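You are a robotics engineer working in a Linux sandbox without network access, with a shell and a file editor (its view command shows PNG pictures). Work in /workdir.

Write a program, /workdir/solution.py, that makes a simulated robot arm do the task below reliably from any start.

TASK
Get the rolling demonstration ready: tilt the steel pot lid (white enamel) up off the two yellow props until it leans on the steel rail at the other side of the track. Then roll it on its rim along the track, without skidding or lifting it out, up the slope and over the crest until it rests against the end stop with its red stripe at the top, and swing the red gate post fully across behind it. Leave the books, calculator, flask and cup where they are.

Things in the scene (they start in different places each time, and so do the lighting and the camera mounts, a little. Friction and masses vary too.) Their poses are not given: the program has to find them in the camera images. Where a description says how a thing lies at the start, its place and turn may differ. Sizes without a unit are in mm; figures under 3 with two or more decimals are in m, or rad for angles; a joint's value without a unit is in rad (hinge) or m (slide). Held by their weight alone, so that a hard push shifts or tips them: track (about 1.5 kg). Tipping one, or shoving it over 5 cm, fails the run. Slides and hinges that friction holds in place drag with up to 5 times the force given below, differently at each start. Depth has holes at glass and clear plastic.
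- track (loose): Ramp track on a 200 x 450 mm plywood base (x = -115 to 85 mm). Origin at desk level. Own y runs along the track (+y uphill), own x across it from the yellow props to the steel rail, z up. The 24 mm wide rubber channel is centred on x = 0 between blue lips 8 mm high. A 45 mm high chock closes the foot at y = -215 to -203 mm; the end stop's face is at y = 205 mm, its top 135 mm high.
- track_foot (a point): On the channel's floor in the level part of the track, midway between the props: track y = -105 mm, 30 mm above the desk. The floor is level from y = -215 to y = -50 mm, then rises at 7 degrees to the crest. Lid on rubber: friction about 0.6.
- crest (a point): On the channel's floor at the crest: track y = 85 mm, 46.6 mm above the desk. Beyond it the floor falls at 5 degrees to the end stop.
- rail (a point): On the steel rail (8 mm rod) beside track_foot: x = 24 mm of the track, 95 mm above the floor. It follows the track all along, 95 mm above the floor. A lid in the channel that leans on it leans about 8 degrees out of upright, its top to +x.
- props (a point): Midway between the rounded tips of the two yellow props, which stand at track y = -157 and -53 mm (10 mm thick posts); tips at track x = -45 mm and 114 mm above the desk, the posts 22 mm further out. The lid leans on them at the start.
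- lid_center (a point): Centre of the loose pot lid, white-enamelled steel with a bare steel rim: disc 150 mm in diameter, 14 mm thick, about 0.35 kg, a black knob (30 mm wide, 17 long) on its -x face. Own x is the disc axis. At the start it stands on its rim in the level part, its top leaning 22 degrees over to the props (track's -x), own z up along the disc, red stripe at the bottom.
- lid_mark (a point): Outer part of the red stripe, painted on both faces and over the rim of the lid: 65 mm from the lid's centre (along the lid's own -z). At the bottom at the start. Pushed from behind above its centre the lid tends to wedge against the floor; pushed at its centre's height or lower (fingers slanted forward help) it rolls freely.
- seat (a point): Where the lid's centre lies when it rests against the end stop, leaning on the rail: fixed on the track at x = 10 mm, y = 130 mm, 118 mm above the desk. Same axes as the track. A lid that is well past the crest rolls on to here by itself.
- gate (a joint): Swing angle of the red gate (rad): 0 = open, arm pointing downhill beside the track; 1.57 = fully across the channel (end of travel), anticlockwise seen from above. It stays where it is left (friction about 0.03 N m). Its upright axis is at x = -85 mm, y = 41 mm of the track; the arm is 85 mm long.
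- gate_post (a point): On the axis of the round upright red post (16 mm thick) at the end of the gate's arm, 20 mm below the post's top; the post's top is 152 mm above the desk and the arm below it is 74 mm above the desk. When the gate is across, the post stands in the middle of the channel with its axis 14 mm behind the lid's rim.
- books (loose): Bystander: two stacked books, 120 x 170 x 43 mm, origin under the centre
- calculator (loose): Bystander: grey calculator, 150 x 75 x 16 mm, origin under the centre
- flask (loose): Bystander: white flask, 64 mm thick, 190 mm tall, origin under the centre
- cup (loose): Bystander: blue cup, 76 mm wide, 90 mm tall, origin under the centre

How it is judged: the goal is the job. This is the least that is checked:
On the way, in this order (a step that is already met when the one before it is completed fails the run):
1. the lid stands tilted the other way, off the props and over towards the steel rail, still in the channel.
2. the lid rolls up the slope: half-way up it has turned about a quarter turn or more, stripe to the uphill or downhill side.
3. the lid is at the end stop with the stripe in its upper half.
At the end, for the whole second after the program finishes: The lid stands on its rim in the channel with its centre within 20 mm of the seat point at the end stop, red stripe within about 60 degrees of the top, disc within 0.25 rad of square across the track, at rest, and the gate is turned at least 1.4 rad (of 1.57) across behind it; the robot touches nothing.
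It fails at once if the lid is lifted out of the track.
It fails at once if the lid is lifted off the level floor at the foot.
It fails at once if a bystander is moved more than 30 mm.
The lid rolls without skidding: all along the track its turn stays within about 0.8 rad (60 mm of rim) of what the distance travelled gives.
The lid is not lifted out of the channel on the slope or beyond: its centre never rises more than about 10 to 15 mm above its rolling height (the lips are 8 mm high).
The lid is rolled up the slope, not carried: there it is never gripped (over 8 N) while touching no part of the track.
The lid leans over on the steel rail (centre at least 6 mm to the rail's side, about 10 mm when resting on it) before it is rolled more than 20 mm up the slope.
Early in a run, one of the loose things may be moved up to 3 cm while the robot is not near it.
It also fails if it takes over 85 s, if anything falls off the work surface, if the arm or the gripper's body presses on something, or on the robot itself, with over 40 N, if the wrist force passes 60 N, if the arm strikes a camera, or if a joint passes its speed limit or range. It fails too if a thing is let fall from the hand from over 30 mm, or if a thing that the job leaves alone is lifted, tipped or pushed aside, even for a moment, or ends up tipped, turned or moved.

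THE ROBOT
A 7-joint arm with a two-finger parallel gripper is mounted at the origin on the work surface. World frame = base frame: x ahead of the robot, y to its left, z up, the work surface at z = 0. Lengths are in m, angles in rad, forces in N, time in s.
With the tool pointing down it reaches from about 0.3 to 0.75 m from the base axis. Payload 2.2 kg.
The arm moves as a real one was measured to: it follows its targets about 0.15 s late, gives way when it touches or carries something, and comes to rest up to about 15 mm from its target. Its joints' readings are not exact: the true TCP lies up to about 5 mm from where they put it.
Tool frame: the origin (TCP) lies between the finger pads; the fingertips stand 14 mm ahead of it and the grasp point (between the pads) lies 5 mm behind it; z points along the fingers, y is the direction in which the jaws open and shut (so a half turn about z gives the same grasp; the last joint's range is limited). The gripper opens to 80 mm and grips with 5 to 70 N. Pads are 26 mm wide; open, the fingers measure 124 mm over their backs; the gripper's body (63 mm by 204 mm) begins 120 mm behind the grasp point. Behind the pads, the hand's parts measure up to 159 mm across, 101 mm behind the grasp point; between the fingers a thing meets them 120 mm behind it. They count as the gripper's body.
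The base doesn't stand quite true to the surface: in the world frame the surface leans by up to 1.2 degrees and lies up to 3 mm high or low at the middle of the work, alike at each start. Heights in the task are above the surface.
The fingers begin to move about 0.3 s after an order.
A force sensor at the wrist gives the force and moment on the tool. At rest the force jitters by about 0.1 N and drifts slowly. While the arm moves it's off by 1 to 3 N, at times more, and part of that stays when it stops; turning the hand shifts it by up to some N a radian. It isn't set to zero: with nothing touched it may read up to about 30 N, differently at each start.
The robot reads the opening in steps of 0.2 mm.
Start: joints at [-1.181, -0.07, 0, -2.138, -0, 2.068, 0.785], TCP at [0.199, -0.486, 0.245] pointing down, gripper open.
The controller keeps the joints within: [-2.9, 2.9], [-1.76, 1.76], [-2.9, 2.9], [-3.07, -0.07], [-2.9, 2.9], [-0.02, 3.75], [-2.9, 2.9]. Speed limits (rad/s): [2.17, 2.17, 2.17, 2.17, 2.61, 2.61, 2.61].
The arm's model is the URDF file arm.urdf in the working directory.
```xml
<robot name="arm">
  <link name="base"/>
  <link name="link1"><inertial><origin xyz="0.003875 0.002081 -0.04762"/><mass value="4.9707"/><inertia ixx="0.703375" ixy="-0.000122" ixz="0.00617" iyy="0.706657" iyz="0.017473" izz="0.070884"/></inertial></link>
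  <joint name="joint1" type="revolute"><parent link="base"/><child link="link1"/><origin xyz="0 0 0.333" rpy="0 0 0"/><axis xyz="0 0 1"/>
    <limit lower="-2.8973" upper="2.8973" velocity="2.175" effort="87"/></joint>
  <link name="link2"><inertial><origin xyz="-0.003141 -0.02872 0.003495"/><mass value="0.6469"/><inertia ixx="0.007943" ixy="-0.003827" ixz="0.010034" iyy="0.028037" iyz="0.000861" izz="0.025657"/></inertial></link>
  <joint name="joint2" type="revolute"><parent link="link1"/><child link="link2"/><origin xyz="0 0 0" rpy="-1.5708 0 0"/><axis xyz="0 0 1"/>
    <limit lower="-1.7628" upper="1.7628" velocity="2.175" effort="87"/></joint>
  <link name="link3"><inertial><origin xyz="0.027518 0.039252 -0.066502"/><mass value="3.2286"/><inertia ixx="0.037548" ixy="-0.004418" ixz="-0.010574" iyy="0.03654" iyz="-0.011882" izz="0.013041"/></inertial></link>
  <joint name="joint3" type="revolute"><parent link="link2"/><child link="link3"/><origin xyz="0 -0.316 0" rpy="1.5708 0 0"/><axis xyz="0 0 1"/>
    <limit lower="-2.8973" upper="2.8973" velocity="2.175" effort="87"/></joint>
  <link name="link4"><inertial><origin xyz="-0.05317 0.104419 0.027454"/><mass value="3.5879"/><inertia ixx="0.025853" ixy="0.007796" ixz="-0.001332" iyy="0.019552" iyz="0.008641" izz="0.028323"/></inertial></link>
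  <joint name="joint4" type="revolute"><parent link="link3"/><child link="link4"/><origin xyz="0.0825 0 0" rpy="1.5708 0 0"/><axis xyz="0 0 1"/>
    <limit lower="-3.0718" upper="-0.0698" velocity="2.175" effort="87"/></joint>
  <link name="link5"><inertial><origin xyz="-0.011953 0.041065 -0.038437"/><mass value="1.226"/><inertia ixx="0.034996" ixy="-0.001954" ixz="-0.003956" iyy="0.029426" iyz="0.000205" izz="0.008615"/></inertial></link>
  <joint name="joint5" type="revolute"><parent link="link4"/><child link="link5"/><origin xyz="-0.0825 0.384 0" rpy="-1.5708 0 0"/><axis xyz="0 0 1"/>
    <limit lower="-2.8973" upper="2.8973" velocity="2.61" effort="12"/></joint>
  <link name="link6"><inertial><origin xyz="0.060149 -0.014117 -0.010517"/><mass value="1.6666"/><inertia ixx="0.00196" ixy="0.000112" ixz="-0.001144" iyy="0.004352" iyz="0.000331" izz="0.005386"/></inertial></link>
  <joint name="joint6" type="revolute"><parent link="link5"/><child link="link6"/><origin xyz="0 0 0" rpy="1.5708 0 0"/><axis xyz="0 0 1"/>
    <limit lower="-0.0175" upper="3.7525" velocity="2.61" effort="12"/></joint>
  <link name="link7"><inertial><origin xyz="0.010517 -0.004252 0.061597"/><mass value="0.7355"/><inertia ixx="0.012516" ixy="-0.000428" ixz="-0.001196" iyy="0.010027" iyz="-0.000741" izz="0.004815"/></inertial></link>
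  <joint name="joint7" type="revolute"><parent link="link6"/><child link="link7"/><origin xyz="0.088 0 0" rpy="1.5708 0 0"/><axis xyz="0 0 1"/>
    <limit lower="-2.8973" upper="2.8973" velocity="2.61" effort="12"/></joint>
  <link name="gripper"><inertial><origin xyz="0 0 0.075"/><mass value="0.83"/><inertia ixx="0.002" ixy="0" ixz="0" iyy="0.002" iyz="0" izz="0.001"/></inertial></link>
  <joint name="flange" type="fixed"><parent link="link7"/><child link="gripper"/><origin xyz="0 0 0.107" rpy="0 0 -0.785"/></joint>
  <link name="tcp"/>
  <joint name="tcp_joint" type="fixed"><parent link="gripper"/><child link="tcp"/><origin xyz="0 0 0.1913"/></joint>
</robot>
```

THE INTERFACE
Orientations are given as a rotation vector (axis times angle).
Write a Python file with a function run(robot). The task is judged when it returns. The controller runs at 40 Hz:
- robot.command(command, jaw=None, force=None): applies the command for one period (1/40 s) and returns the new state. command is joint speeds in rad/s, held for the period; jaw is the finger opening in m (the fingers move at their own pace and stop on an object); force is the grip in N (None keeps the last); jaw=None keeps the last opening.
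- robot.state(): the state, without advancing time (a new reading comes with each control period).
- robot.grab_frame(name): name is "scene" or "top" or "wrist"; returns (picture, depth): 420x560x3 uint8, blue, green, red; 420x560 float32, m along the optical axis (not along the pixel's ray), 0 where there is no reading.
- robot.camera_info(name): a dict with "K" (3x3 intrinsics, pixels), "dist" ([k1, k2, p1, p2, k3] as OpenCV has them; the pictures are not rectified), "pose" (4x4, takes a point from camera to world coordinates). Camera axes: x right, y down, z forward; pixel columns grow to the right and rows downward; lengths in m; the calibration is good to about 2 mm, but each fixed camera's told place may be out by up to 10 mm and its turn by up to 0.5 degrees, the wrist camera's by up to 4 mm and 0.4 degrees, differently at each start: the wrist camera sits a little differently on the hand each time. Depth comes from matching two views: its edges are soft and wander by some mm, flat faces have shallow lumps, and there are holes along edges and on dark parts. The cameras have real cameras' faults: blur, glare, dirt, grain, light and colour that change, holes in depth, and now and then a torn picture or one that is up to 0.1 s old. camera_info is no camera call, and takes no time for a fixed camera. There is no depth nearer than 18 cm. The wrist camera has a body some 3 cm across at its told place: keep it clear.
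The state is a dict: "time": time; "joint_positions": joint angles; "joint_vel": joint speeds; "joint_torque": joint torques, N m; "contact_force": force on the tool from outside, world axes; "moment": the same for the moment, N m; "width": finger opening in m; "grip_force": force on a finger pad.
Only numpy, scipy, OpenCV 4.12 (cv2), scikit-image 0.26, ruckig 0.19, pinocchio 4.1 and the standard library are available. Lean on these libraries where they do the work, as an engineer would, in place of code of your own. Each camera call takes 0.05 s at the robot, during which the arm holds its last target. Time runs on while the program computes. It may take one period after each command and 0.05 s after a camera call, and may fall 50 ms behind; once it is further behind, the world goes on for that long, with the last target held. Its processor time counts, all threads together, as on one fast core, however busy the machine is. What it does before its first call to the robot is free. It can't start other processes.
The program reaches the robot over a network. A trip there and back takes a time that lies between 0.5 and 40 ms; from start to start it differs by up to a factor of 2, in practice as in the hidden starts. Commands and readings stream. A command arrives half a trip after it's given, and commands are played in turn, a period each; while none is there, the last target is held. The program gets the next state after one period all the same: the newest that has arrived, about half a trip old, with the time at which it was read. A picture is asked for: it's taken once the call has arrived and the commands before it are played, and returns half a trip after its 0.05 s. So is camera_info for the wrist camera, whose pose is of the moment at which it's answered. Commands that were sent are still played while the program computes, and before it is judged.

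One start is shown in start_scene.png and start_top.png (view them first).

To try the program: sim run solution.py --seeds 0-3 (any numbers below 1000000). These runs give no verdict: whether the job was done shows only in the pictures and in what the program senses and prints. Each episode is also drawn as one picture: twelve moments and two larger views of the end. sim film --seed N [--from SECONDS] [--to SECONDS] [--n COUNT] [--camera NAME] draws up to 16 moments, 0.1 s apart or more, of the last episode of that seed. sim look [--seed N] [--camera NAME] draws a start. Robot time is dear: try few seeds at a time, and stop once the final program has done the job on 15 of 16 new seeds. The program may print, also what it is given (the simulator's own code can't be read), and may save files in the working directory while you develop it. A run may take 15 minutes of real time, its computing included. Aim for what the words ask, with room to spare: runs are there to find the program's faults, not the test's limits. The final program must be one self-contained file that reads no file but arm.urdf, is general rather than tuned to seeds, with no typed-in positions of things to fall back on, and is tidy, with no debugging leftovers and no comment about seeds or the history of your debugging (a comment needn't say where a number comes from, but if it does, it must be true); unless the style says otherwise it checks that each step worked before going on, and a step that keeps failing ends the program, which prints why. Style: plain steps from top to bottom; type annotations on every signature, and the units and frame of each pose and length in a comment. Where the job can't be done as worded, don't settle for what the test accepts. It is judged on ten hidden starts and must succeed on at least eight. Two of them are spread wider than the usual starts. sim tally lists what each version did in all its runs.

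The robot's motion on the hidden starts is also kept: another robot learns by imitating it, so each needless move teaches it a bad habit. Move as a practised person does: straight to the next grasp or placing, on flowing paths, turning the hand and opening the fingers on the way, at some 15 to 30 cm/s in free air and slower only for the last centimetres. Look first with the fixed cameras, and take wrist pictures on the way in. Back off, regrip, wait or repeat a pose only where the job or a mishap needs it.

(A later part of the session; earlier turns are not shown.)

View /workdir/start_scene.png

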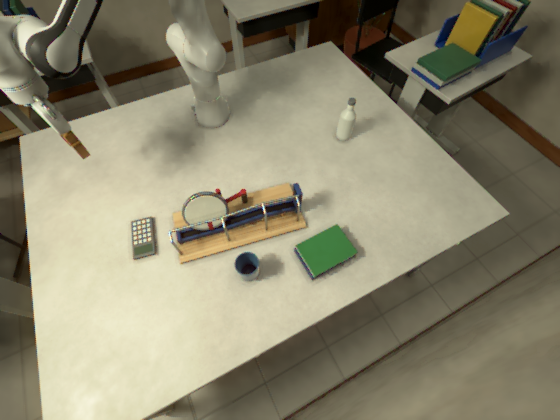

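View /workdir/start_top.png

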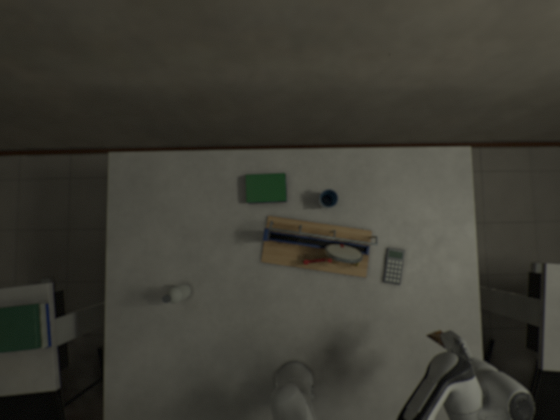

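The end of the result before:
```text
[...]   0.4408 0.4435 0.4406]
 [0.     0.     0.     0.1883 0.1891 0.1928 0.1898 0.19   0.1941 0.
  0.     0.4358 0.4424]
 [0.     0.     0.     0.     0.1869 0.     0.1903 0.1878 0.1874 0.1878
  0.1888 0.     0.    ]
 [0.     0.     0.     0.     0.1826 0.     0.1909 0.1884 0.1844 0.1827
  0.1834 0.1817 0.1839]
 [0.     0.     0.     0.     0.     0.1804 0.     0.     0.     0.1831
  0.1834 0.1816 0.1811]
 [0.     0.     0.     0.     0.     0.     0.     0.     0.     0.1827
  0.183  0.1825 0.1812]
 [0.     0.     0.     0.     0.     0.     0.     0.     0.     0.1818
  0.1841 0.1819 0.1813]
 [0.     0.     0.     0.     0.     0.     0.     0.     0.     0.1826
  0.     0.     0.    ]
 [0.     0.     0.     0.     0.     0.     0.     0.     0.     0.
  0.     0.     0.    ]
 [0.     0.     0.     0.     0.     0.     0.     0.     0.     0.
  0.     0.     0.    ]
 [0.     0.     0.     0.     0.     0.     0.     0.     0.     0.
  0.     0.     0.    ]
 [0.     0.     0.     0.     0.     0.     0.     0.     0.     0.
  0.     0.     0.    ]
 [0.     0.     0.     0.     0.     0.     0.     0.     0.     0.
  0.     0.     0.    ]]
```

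```bash
cd /workdir; cat > dev/lib0.py <<'E'
import numpy as np, cv2, pinocchio as pin, pickle, time
from scipy.spatial.transform import Rotation as Rot
from scipy import ndimage
def cloud(dp,inf):
    v,u=np.mgrid[:420,:560]
    r=cv2.undistortPoints(np.stack([u,v],-1).reshape(-1,1,2).astype(np.float32),inf['K'],inf['dist']).reshape(420,560,2)
    return np.dstack([r*dp[...,None],dp])@inf['pose'][:3,:3].T+inf['pose'][:3,3]
def floor(y): return np.interp(y,[-.05,.085,.205],[.03,.0466,.0361])
def level(P):
    P=P[(P[:,0]>.2)&(P[:,0]<.85)&(abs(P[:,1])<.5)]
    Q=P[::7];A=np.c_[Q[:,:2],np.ones(len(Q))];c=np.array([0,0,np.median(Q[:,2])])
    for t in(.02,.01,.006,.005):
        k=abs(A@c-Q[:,2])<t;c=np.linalg.lstsq(A[k],Q[k,2],rcond=None)[0]
    P=P.copy();P[:,2]-=P[:,:2]@c[:2]+c[2];return P,c
def coarse(P):
    s=.005;ij=((P[:,:2]-[.2,-.5])/s).astype(int);k=ij[:,0]*200+ij[:,1]
    n=np.bincount(k,minlength=130*200);H=(np.bincount(k,np.clip(P[:,2],0,.06),130*200)/np.maximum(n,1)).reshape(130,200)
    idx=ndimage.distance_transform_edt(n.reshape(130,200)==0,return_distances=False,return_indices=True);H=H[tuple(idx)].astype(np.float32)
    H=np.pad(H,50);g=np.mgrid[-50:51,-50:51]*s;best=(-1,)
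    for a in np.radians(np.arange(-180,180,3)):
        x=np.cos(a)*g[0]+np.sin(a)*g[1];y=-np.sin(a)*g[0]+np.cos(a)*g[1]
        T=.012*((x>-.115)&(x<.085)&(abs(y)<.225))
        T=np.where((abs(x)<.024)&(abs(y)<.215),floor(y)+.006,T)
        T[((x+.028)/.035)**2+((y+.105)/.075)**2<1]=.06
        T[(abs(x)<.03)&(abs(y-.213)<.01)]=.06
        r=cv2.matchTemplate(H,T.astype(np.float32),cv2.TM_CCORR)/np.linalg.norm(T)
        _,m,_,(j,i)=cv2.minMaxLoc(r)
        if m>best[0]:best=(m,a,.2+(i+.5)*s,-.5+(j+.5)*s)
    return best
E
cat > dev/t.py <<'E'
import sys;sys.path.insert(0,'dev');from lib0 import *;import glob
d=pickle.load(open(glob.glob('dev/p0_*')[0],'rb'))
for n in('top','scene'):
    P,c=level(cloud(d[n][0][1],d[n][1]).reshape(-1,3));t=time.time();print(c,coarse(P),time.time()-t)
E
python dev/t.py
cat dev/lib0.py > dev/probe1.py; cat >> dev/probe1.py <<'E'
m=pin.buildModelFromUrdf('arm.urdf');da=m.createData();fid=m.getFrameId('tcp')
def fk(q):
    pin.framesForwardKinematics(m,da,q);return da.oMf[fid].homogeneous
def ik(T,q):
    q=q.copy()
    for _ in range(100):
        C=fk(q);e=np.r_[T[:3,3]-C[:3,3],pin.log3(T[:3,:3]@C[:3,:3].T)]
        J=pin.computeFrameJacobian(m,da,q,fid,pin.LOCAL_WORLD_ALIGNED);q+=.3*np.linalg.pinv(J)@e
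    return q
def run(robot):
    d={};log=[]
    for n in ("scene","top"): d[n]=(robot.grab_frame(n),robot.camera_info(n))
    _,a,x,y=coarse(level(cloud(d['top'][0][1],d['top'][1]).reshape(-1,3))[0])
    W=np.eye(4);W[:3,:3]=Rot.from_euler('z',a).as_matrix();W[:2,3]=x,y;d['W']=W
    q=robot.state()['joint_positions'].copy();d['w']=[]
    for p,sl,si,T_ in[((-.08,-.15,.26),30,7,2.5),((-.05,-.0,.25),0,0,1.5),((-.03,.1,.23),-10,-25,1.5)]:
        T=np.eye(4);T[:3,3]=p;T[:3,:3]=Rot.from_euler('xy',[180+sl,-si],degrees=True).as_matrix()
        q1=ik(W@T,q);N=int(T_*40);q0=q.copy()
        for i in range(N+24):
            u=min(1,(i+1)/N);qq=q0+(q1-q0)*(10*u**3-15*u**4+6*u**5)
            s=robot.command((qq-q)*40,jaw=0,force=10);q=qq;log.append((q,s))
        d['w'].append((robot.grab_frame('wrist'),robot.camera_info('wrist'),robot.state()))
        print(q1.round(2),(fk(s['joint_positions'])-fk(q))[:3,3])
    d['log']=log
    pickle.dump(d,open(f'/workdir/dev/p1_{time.time():.0f}.pkl','wb'))
E
sim run dev/probe1.py --seeds 0-2
```

```text
[ 0.00943155 -0.01171018 -0.00123995] (1.8143032181301628, np.float64(-0.3141592653589793), 0.5475000000000001, -0.11249999999999999) 0.13201069831848145
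[ 0.00507521 -0.00725997  0.01025254] (1.9939419061625359, np.float64(-0.3141592653589793), 0.5125, -0.10749999999999998) 0.1199803352355957
seed 0: ran (9.16 s, 0.17 s of it while the program computed)
  peaks (forces smoothed over 0.04 s; joint_speed as a share of its limit): {'wrist_N': 1.14, 'joint_speed': 0.41}
  printed:
    [-0.9  -0.12  0.12 -2.21  0.56  1.89  0.05] [ 0.00142619 -0.00807805 -0.00564452]
    [-0.75 -0.14  0.54 -2.18  0.08  2.06  0.85] [-0.00197271  0.00492074 -0.00281401]
    [-0.48  0.54  0.64 -1.42 -0.28  1.39  1.24] [ 0.00052424  0.00097288 -0.00208377]
seed 1: ran (9.1 s, 0.17 s of it while the program computed)
  peaks (forces smoothed over 0.04 s; joint_speed as a share of its limit): {'wrist_N': 3.16, 'joint_speed': 0.63}
  printed:
    [-0.67  0.39  0.39 -1.58  0.37  1.76  0.14] [-0.00104165 -0.00545433 -0.00401761]
    [-0.3   0.24  0.46 -1.75 -0.12  1.97  0.77] [-0.00112032  0.00447173 -0.00187874]
    [ 0.35  1.03 -0.03 -0.47 -0.11  1.05  0.83] [ 0.00088435  0.00291267 -0.0002546 ]
seed 2: ran (9.13 s, 0.18 s of it while the program computed)
  peaks (forces smoothed over 0.04 s; joint_speed as a share of its limit): {'wrist_N': 4.04, 'joint_speed': 0.67}
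  printed:
    [-0.74 -0.02  0.28 -2.11  0.6   1.99  0.22] [-0.00277543 -0.00547113 -0.00379713]
    [-0.48  0.15  0.54 -1.87 -0.09  2.    1.09] [-0.00273562  0.00165004 -0.00057982]
    [ 0.18  1.07 -0.   -0.41  0.    1.    1.14] [ 0.00246684 -0.0027175  -0.00073161]
seed 0 drawn, picture: /workdir/pics/film_4_0.png
seed 1 drawn, picture: /workdir/pics/film_4_1.png
seed 2 drawn, picture: /workdir/pics/film_4_2.png
3 run
```

View /workdir/pics/film_4_1.png

```bash
cd /workdir; cat > dev/t.py <<'E'
import sys;sys.path.insert(0,'dev');from lib0 import *;import glob
rows=[]
for f in sorted(glob.glob('dev/p1_*')):
    d=pickle.load(open(f,'rb'));print(d['W'][:2,3],np.arctan2(d['W'][1,0],d['W'][0,0]))
    rows.append(np.hstack([w[0][0] for w in d['w']]))
    if len(rows)==1:
        z=[]
        for w in d['w']:
            P=cloud(w[0][1],w[1]);c=cv2.applyColorMap(np.clip((P[...,2]+.02)/.2*255,0,255).astype(np.uint8),cv2.COLORMAP_TURBO); c[w[0][1]==0]=0;z.append(c)
        rows.append(np.hstack(z))
cv2.imwrite('dev/o.png',np.vstack(rows))
E
python dev/t.py
```

View /workdir/dev/o.png

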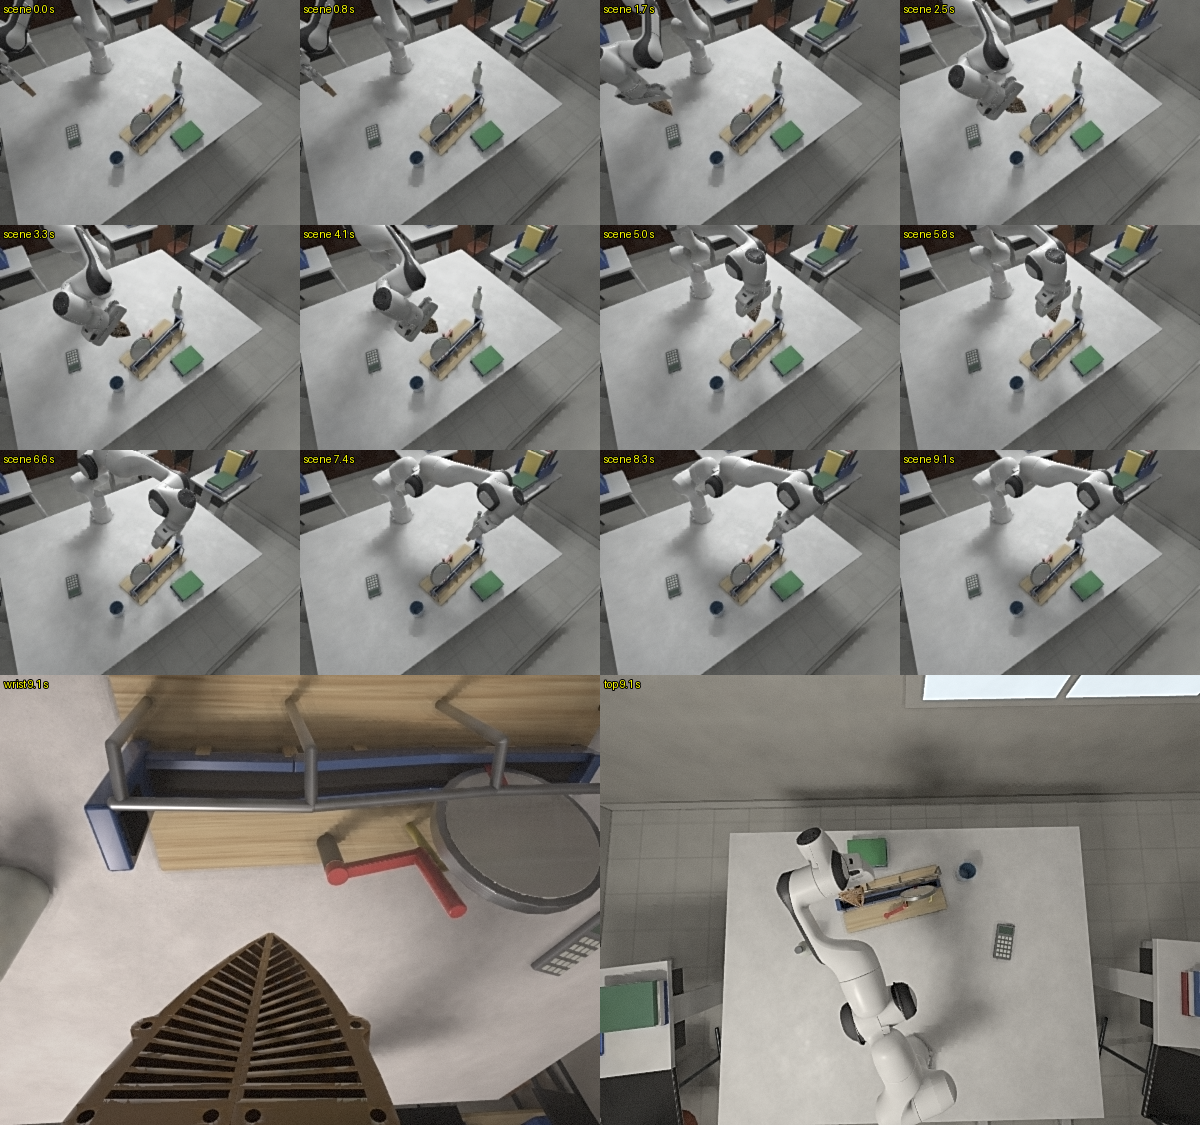

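```text
[0.6675 0.0825] 0.20943951023931953
```

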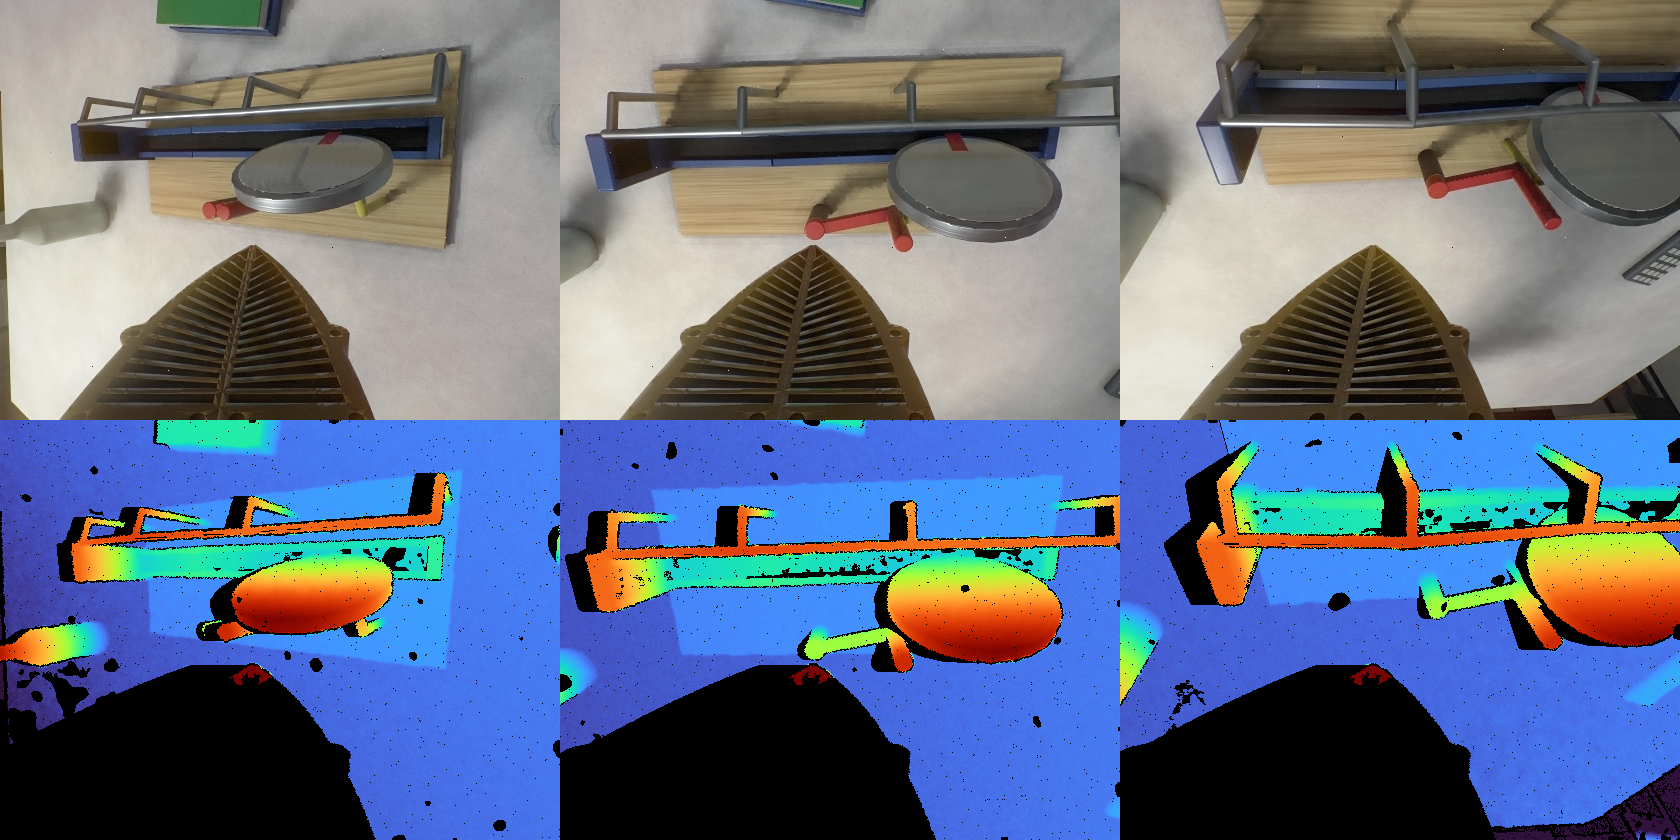

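```bash
cd /workdir; ls dev; python -c "import matplotlib" ; cat > dev/t.py <<'E'
import sys;sys.path.insert(0,'dev');from lib0 import *;import glob
np.set_printoptions(precision=4,suppress=True)
d=pickle.load(open(glob.glob('dev/p1_*')[0],'rb'))
m=pin.buildModelFromUrdf('arm.urdf');da=m.createData()
out=[]
for w in d['w']:
    pin.framesForwardKinematics(m,da,w[2]['joint_positions']);T=da.oMf[m.getFrameId('tcp')].homogeneous
    print(np.linalg.inv(T)@w[1]['pose'])
    P=cloud(w[0][1],w[1]);ok=w[0][1]>0;P=P[ok];col=w[0][0][ok]
    _,c=level(P);n=np.r_[-c[:2],1];n/=np.linalg.norm(n);print(c)
    R=Rot.align_vectors([[0,0,1]],[n])[0].as_matrix();P=(P-[0,0,c[2]])@R.T
    if not out:
        Q=(P-d['W'][:3,3])@d['W'][:3,:3];k=(Q[:,2]>.008)&(Q[:,2]<.016)&(abs(Q[:,0]+.03)<.14)&(abs(Q[:,1])<.25)
        g=np.zeros((600,600),np.uint8);ij=(Q[k,:2]*1000+300).astype(int);g[ij[:,1],ij[:,0]]=1
        g=cv2.morphologyEx(cv2.morphologyEx(g,cv2.MORPH_CLOSE,np.ones((5,5))),cv2.MORPH_OPEN,np.ones((7,7)))
        (cx,cy),sz,a=cv2.minAreaRect(cv2.findNonZero(g));print(cx,cy,sz,a);a=np.radians((a+45)%90-45)
        R2=Rot.from_euler('z',a).as_matrix();o=np.array([cx-300+.5,cy-300+.5,0])/1000+R2@[.015,0,0]
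    Q=((P-d['W'][:3,3])@d['W'][:3,:3]-o)@R2
    out.append((Q,col))
pickle.dump(out,open('dev/Q.pkl','wb'))
def draw(Q,col,a,b,ra,rb,order,s=3):
    im=np.full(((rb[1]-rb[0])*s,(ra[1]-ra[0])*s,3),255,np.uint8)
    for v in range(ra[0],ra[1],10):
        im[:,(v-ra[0])*s]=200 if v%50==0 else 238
    for v in range(rb[0]+10,rb[1],10): im[(rb[1]-v)*s]=200 if v%50==0 else 238
    i=np.argsort(order);u=((Q[i,a]*1000-ra[0])*s).astype(int);v=((rb[1]-Q[i,b]*1000)*s).astype(int)
    k=(u>=0)&(v>=0)&(u<im.shape[1]-1)&(v<im.shape[0]-1)
    for du in(0,1):
        for dv in (0,1): im[v[k]+dv,u[k]+du]=col[i][k]
    for v in range(-250,250,50):
        cv2.putText(im,str(v),((v-ra[0])*s,12),0,.45,(0,0,255));cv2.putText(im,str(v),(0,(rb[1]-v)*s),0,.45,(0,0,255))
    return im
Q=np.vstack([o[0] for o in out[:2]]);col=np.vstack([o[1] for o in out[:2]]);k=(Q[:,2]>.006)&(abs(Q[:,0])<.13)&(Q[:,2]<.2)&(abs(Q[:,1])<.25);Q=Q[k];col=col[k]
A=draw(Q,col,1,0,(-250,250),(-130,100),Q[:,2]);B=draw(Q,col,1,2,(-250,250),(0,200),Q[:,0])
k=(abs(Q[:,1]+.105)<.015);C=draw(Q[k],col[k],0,2,(-100,100),(0,200),-Q[k,1])
k=(Q[:,1]>.19);D=draw(Q[k],col[k],0,2,(-100,100),(0,230),-Q[k,1])
cv2.imwrite('dev/o.png',np.hstack([np.vstack([A,B]),np.vstack([D,C])]))
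E
python dev/t.py
```

View /workdir/dev/o.png

```text
g.py
l.txt
lib0.py
o.png
o2.png
p0_1799221026.pkl
p1_1799221265.pkl
probe0.py
probe1.py
t.py
v.py
[[ 0.0001 -0.9589 -0.2837  0.0856]
 [ 1.     -0.0001  0.0006  0.0143]
 [-0.0006 -0.2837  0.9589 -0.1713]
 [ 0.      0.      0.      1.    ]]
[ 0.0203 -0.0143 -0.0065]
281.6954650878906 283.6107177734375 (199.99803161621094, 451.1748352050781) 2.077174663543701
[[ 0.0001 -0.9589 -0.2837  0.0856]
 [ 1.     -0.0001  0.0006  0.0143]
 [-0.0006 -0.2837  0.9589 -0.1713]
 [ 0.      0.      0.      1.    ]]
[ 0.0093 -0.0148  0.0001]
[[ 0.0001 -0.9589 -0.2837  0.0856]
 [ 1.     -0.      0.0006  0.0143]
 [-0.0006 -0.2837  0.9589 -0.1713]
 [ 0.      0.      0.      1.    ]]
[ 0.0383 -0.0105 -0.0097]
Traceback (most recent call last):
  File "<string>", line 1, in <module>
    import matplotlib
ModuleNotFoundError: No module named 'matplotlib'
```

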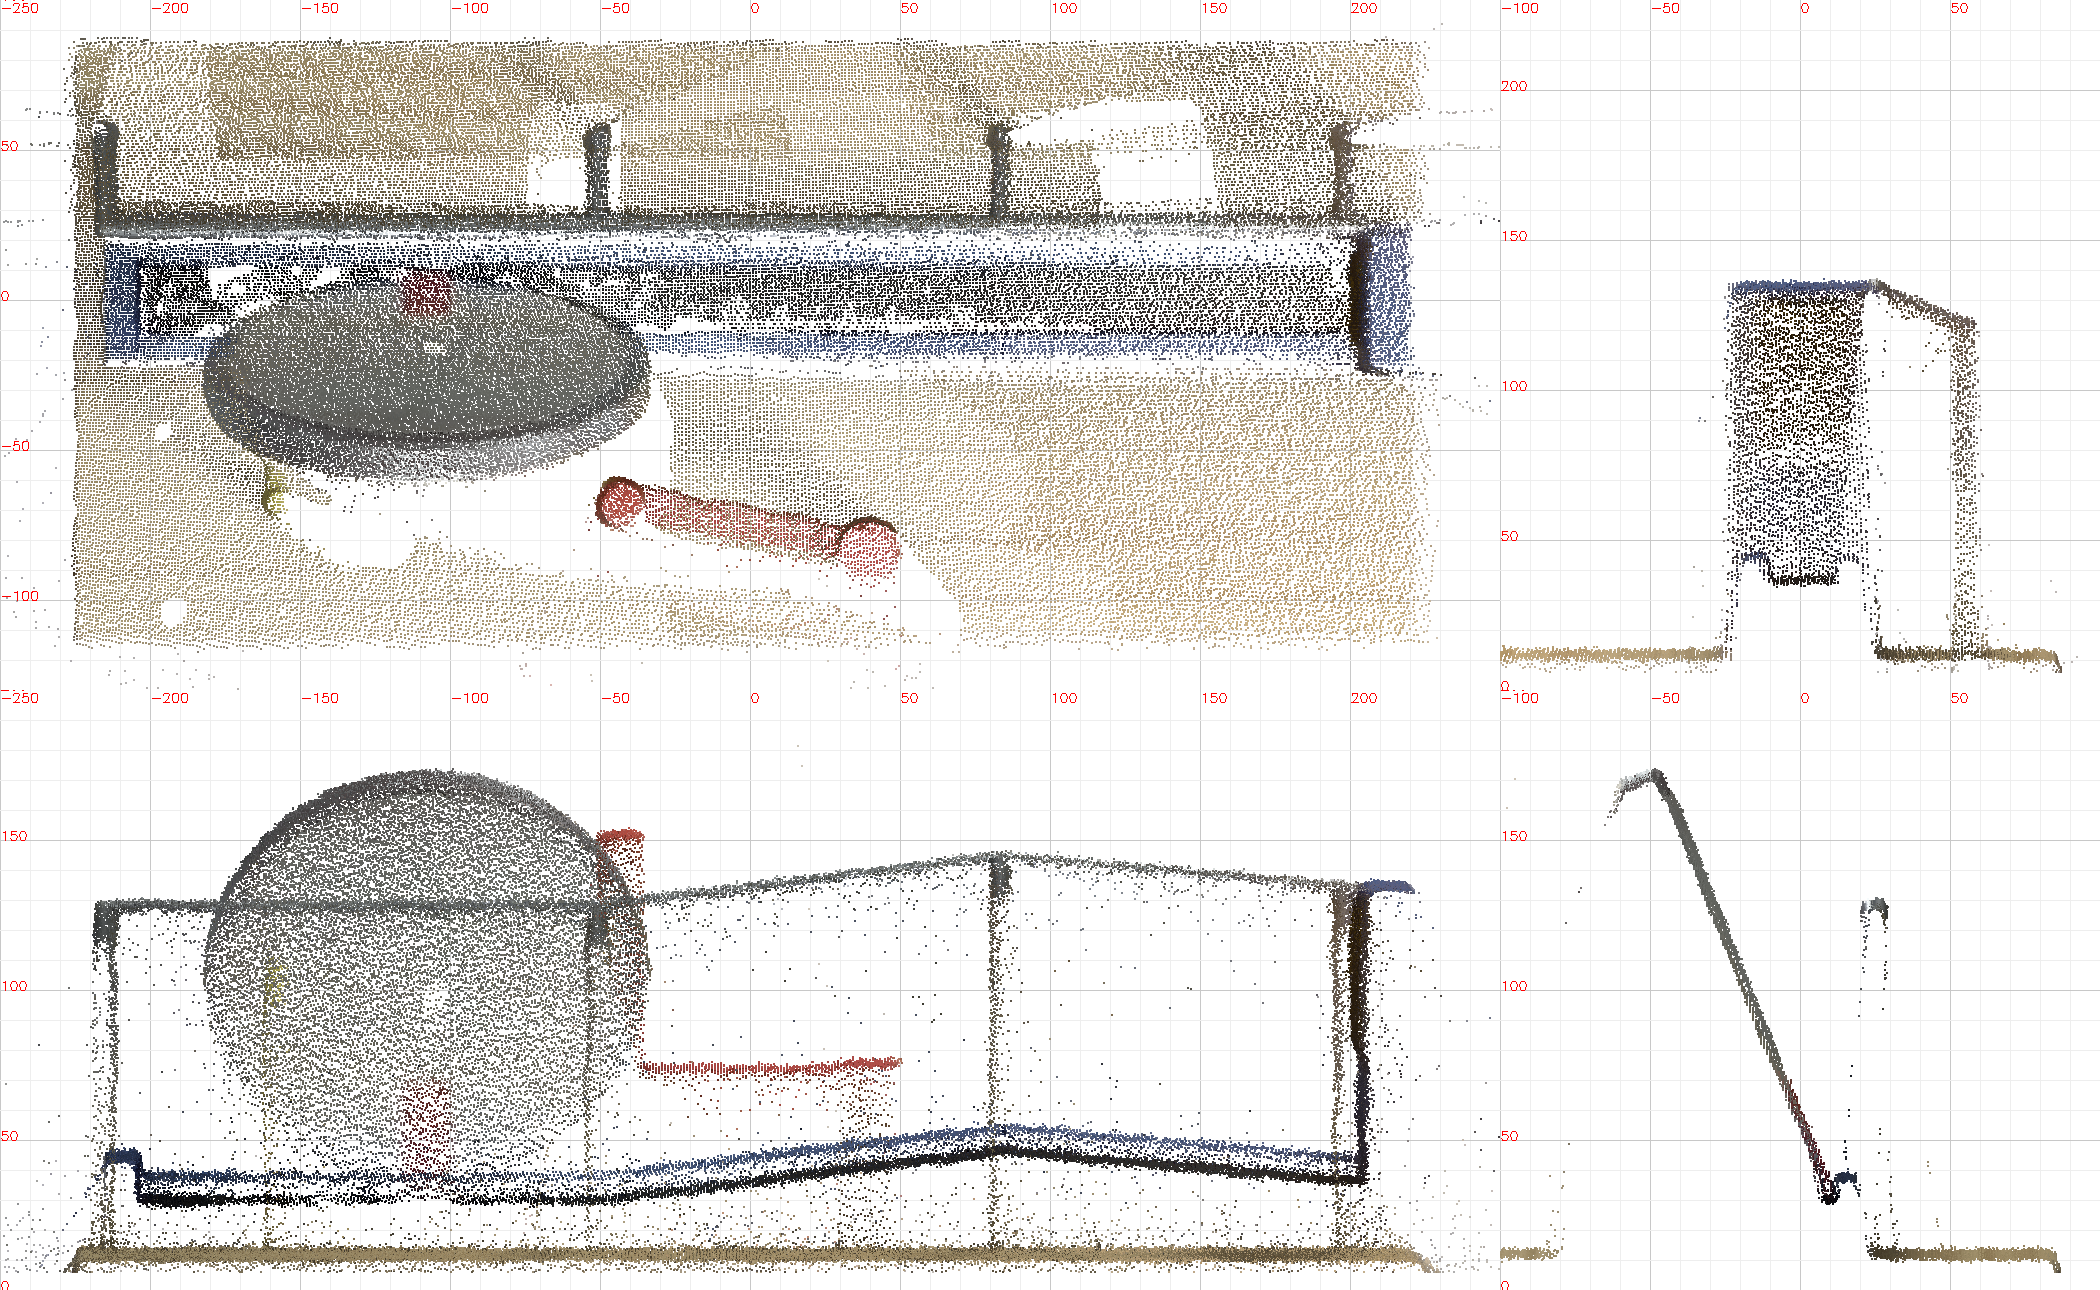

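```bash
cd /workdir; cat > dev/t.py <<'E'
import sys;sys.path.insert(0,'dev');from lib0 import *;import glob
np.set_printoptions(precision=1,suppress=True,linewidth=200)
d=pickle.load(open(glob.glob('dev/p1_*')[0],'rb'))
L=d['log'];q=np.array([l[0] for l in L]);qm=np.array([l[1]['joint_positions'] for l in L]);v=np.gradient(q,axis=0)*40
for j in range(7):
    A=np.c_[v[:,j],np.gradient(v[:,j])*40,np.tanh(v[:,j]/.01),np.ones(len(q))];c=np.linalg.lstsq(A,q[:,j]-qm[:,j],rcond=None)[0];print(j,c*1000,np.std(A@c-q[:,j]+qm[:,j])*1000)
for i in range(6,210,4): print(i,round(L[i][1]['time'],3),(q[i-6]-qm[i])*1000,v[i]*10,L[i][1]['contact_force'])
E
python dev/t.py
```

```text
0 [216.1 -18.3 -11.7   2.5] 11.23394247901525
1 [209.2 -40.9  10.9   7.1] 19.672318087474675
2 [181.3 -24.5   4.6 -12.5] 8.631150331364436
3 [214.7 -49.5  17.8  17.2] 32.062868591459335
4 [194.  -30.4   7.   -0.6] 12.429615325083356
5 [204.3 -44.8  16.7 -13.6] 22.11443354093441
6 [191.4 -26.   18.6 -11.6] 14.733912244896256
6 0.458 [ 0.  0.  0.  0.  0. -0. -0.] [ 0.3  0.2  0.2  0.3  0.2 -0.2 -0.3] [ 0.6 -4.9 -2.2]
10 0.558 [ 0.6  0.5  0.2  0.6  0.4 -0.4 -0.7] [ 0.6  0.5  0.4  0.6  0.4 -0.4 -0.7] [ 0.5 -4.7 -1.9]
14 0.658 [ 2.5  2.9 -0.3  3.5  2.4 -1.9 -4.1] [ 1.   0.9  0.8  1.1  0.7 -0.6 -1.3] [ 0.4 -4.8 -2.3]
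18 0.758 [  3.5   8.1  -1.6   9.9   6.7  -5.5 -11.6] [ 1.4  1.3  1.1  1.6  1.1 -0.9 -1.8] [-0.1 -4.6 -2.9]
22 0.858 [  3.1  15.1  -3.2  19.2  14.  -11.5 -23.6] [ 1.9  1.7  1.5  2.1  1.4 -1.2 -2.4] [-0.6 -4.6 -2.6]
26 0.958 [  2.1  20.8  -4.8  27.2  20.  -20.1 -34.4] [ 2.4  2.1  1.8  2.6  1.7 -1.4 -3. ] [ 0.7 -4.8 -2.7]
30 1.058 [  1.5  24.4  -6.   33.6  22.  -31.6 -42.2] [ 2.8  2.5  2.1  3.   2.1 -1.7 -3.5] [-0.8 -5.3 -1.4]
34 1.158 [  1.2  26.5  -7.   38.6  22.8 -40.7 -48.6] [ 3.2  2.8  2.4  3.4  2.3 -1.9 -4. ] [-0.7 -5.5 -3.2]
38 1.258 [  0.8  28.   -8.   42.   23.1 -45.5 -54.5] [ 3.5  3.1  2.6  3.8  2.5 -2.1 -4.4] [ 0.5 -4.2 -2.3]
42 1.358 [  0.1  29.3  -8.9  44.5  23.3 -48.7 -60. ] [ 3.7  3.3  2.8  4.   2.7 -2.2 -4.7] [ 1.4 -4.8 -1.4]
46 1.458 [ -0.7  30.6  -9.7  46.7  23.5 -51.2 -64.9] [ 3.8  3.4  2.9  4.1  2.8 -2.3 -4.8] [ 1.7 -3.4 -3.1]
50 1.558 [ -1.5  31.7 -10.2  48.7  23.7 -53.4 -68.8] [ 3.8  3.4  2.9  4.2  2.8 -2.3 -4.8] [ 0.9 -4.3 -2. ]
54 1.658 [ -2.4  32.6 -10.4  50.3  23.9 -55.3 -71.4] [ 3.7  3.4  2.9  4.1  2.7 -2.2 -4.8] [ 0.9 -2.7 -2.9]
58 1.758 [ -3.2  33.2 -10.2  51.6  24.1 -56.8 -72.8] [ 3.6  3.2  2.7  3.9  2.6 -2.1 -4.5] [ 0.7 -4.3 -2.1]
62 1.858 [ -4.   33.6  -9.6  52.5  24.3 -57.6 -72.7] [ 3.3  3.   2.5  3.6  2.4 -2.  -4.2] [ 1.7 -3.   0.7]
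66 1.958 [ -4.7  33.9  -8.8  52.8  24.4 -57.9 -71.2] [ 3.   2.7  2.3  3.3  2.2 -1.8 -3.8] [ 2.  -3.2 -2.4]
70 2.058 [ -5.2  33.9  -7.6  52.6  24.5 -57.5 -68.5] [ 2.6  2.3  2.   2.8  1.9 -1.6 -3.3] [ 0.9 -2.9 -1.9]
74 2.158 [ -5.4  33.5  -6.3  51.8  24.5 -56.4 -64.5] [ 2.1  1.9  1.6  2.3  1.6 -1.3 -2.7] [ 2.8 -2.  -2.7]
78 2.258 [ -5.5  32.7  -5.   50.2  24.5 -54.6 -59.4] [ 1.7  1.5  1.3  1.8  1.2 -1.  -2.1] [ 3.2 -1.8 -2.1]
82 2.358 [ -5.2  31.4  -3.7  48.   24.3 -52.3 -53.6] [ 1.2  1.1  0.9  1.3  0.9 -0.7 -1.5] [ 1.7 -2.4 -1.5]
86 2.458 [ -4.7  29.7  -2.4  45.1  24.  -49.5 -47.4] [ 0.8  0.7  0.6  0.9  0.6 -0.5 -1. ] [ 1.6 -2.6 -2.1]
90 2.558 [ -4.1  27.5  -1.4  41.7  23.7 -46.3 -40.9] [ 0.4  0.4  0.3  0.4  0.3 -0.2 -0.5] [ 1.8 -1.8 -2.5]
94 2.658 [ -3.2  25.2  -0.6  38.2  23.2 -43.1 -34.6] [ 0.1  0.1  0.1  0.2  0.1 -0.1 -0.2] [ 1.7 -2.6 -1.2]
98 2.758 [ -2.2  22.9  -0.   34.7  22.7 -39.9 -28.8] [ 0.  0.  0.  0.  0. -0. -0.] [ 1.3 -2.8 -1.4]
102 2.858 [ -1.2  20.9   0.4  31.8  22.1 -37.  -23.8] [0. 0. 0. 0. 0. 0. 0.] [ 1.3 -2.8 -2.1]
106 2.958 [ -1.1  19.5   0.5  29.6  21.8 -35.3 -20.8] [0. 0. 0. 0. 0. 0. 0.] [ 0.8 -3.2 -1.8]
110 3.058 [ -1.1  18.9   0.5  28.6  21.7 -34.4 -19.5] [0. 0. 0. 0. 0. 0. 0.] [ 1.2 -3.2 -1.8]
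114 3.158 [ -1.1  18.9   0.5  28.4  21.7 -34.  -19. ] [0. 0. 0. 0. 0. 0. 0.] [ 1.2 -3.  -1.9]
118 3.258 [ -1.1  18.9   0.5  28.3  21.7 -33.9 -18.7] [0. 0. 0. 0. 0. 0. 0.] [ 1.2 -2.9 -1.8]
122 3.358 [ -1.1  18.9   0.5  28.3  21.7 -33.8 -18.6] [0. 0. 0. 0. 0. 0. 0.] [ 1.  -2.9 -1.9]
126 3.525 [ -1.1  18.9   0.5  28.3  21.7 -33.8 -18.6] [ 0.2 -0.1  0.  -0.1 -0.2  0.1  0.3] [ 1.1 -3.  -1.7]
130 3.625 [ -1.1  18.9   0.5  28.3  21.7 -33.8 -18.6] [ 0.8 -0.3  0.2 -0.4 -1.   0.4  1.3] [ 1.2 -3.  -1.8]
134 3.725 [  0.4  18.2   0.2  27.5  19.2 -32.6 -15.4] [ 1.7 -0.6  0.3 -0.8 -2.2  0.9  2.8] [ 1.3 -3.3 -2.2]
138 3.825 [  3.9  15.1  -0.5  23.8   8.7 -28.1  -1.9] [ 2.6 -1.   0.5 -1.2 -3.4  1.5  4.4] [ 1.1 -4.1 -2.3]
142 3.925 [  7.2   8.6  -1.3  16.2 -11.9 -18.7  16.1] [ 3.5 -1.3  0.7 -1.6 -4.6  1.9  5.9] [ 0.5 -4.1 -2.6]
146 4.025 [  9.6  -1.5  -4.    4.3 -26.4  -4.2  26.2] [ 4.2 -1.6  0.8 -1.9 -5.5  2.3  7. ] [ 0.2 -3.7 -2.2]
150 4.125 [ 10.6 -14.9  -8.  -11.6 -32.9  14.9  30.4] [ 4.6 -1.8  0.9 -2.1 -6.   2.5  7.7] [ 1.  -3.9 -1.9]
154 4.225 [  9.9 -29.3 -11.8 -29.5 -35.9  29.3  31.4] [ 4.6 -1.8  0.9 -2.1 -6.1  2.6  7.8] [ 2.1 -3.8 -2.7]
158 4.325 [  8.4 -38.9 -14.3 -42.4 -37.4  37.   31.2] [ 4.4 -1.7  0.8 -2.  -5.8  2.5  7.4] [ 2.  -3.  -2.2]
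162 4.425 [  6.4 -42.4 -15.4 -48.5 -37.6  41.4  30.1] [ 3.8 -1.5  0.7 -1.8 -5.1  2.2  6.5] [ 1.8 -3.3 -1.4]
166 4.525 [  4.2 -41.3 -15.2 -49.6 -36.4  43.6  28.4] [ 3.1 -1.2  0.6 -1.4 -4.   1.7  5.2] [ 2.9 -1.4 -1.8]
170 4.625 [  2.2 -37.7 -13.6 -47.5 -34.1  44.   26.3] [ 2.1 -0.8  0.4 -1.  -2.8  1.2  3.6] [ 2.6 -1.7 -1.9]
174 4.725 [  0.6 -33.4 -11.2 -43.6 -30.8  42.9  24. ] [ 1.2 -0.5  0.2 -0.6 -1.6  0.7  2. ] [ 1.5 -1.5 -1.6]
178 4.825 [ -0.5 -29.3  -8.2 -39.  -26.9  40.7  21.8] [ 0.4 -0.2  0.1 -0.2 -0.6  0.2  0.7] [ 1.3 -1.  -2.1]
182 4.925 [ -0.5 -25.9  -5.9 -34.6 -22.6  37.8  19.6] [ 0. -0.  0. -0. -0.  0.  0.] [ 0.9 -1.5 -2.3]
186 5.025 [  1.  -23.8  -5.  -31.2 -18.7  35.   17.8] [0. 0. 0. 0. 0. 0. 0.] [ 1.2 -2.  -2. ]
190 5.125 [  1.4 -23.5  -4.9 -30.  -15.7  33.1  16. ] [0. 0. 0. 0. 0. 0. 0.] [ 1.5 -2.3 -1.9]
194 5.225 [  1.4 -23.5  -4.9 -29.5 -14.7  32.3  15.2] [0. 0. 0. 0. 0. 0. 0.] [ 1.4 -2.1 -1.9]
198 5.325 [  1.4 -23.5  -4.9 -29.5 -14.5  32.1  15. ] [0. 0. 0. 0. 0. 0. 0.] [ 1.3 -2.1 -1.8]
202 5.425 [  1.4 -23.5  -4.9 -29.5 -14.5  32.   14.9] [0. 0. 0. 0. 0. 0. 0.] [ 1.4 -2.  -2. ]
206 5.525 [  1.4 -23.5  -4.9 -29.5 -14.5  32.   14.9] [0. 0. 0. 0. 0. 0. 0.] [ 1.5 -2.1 -1.8]
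```

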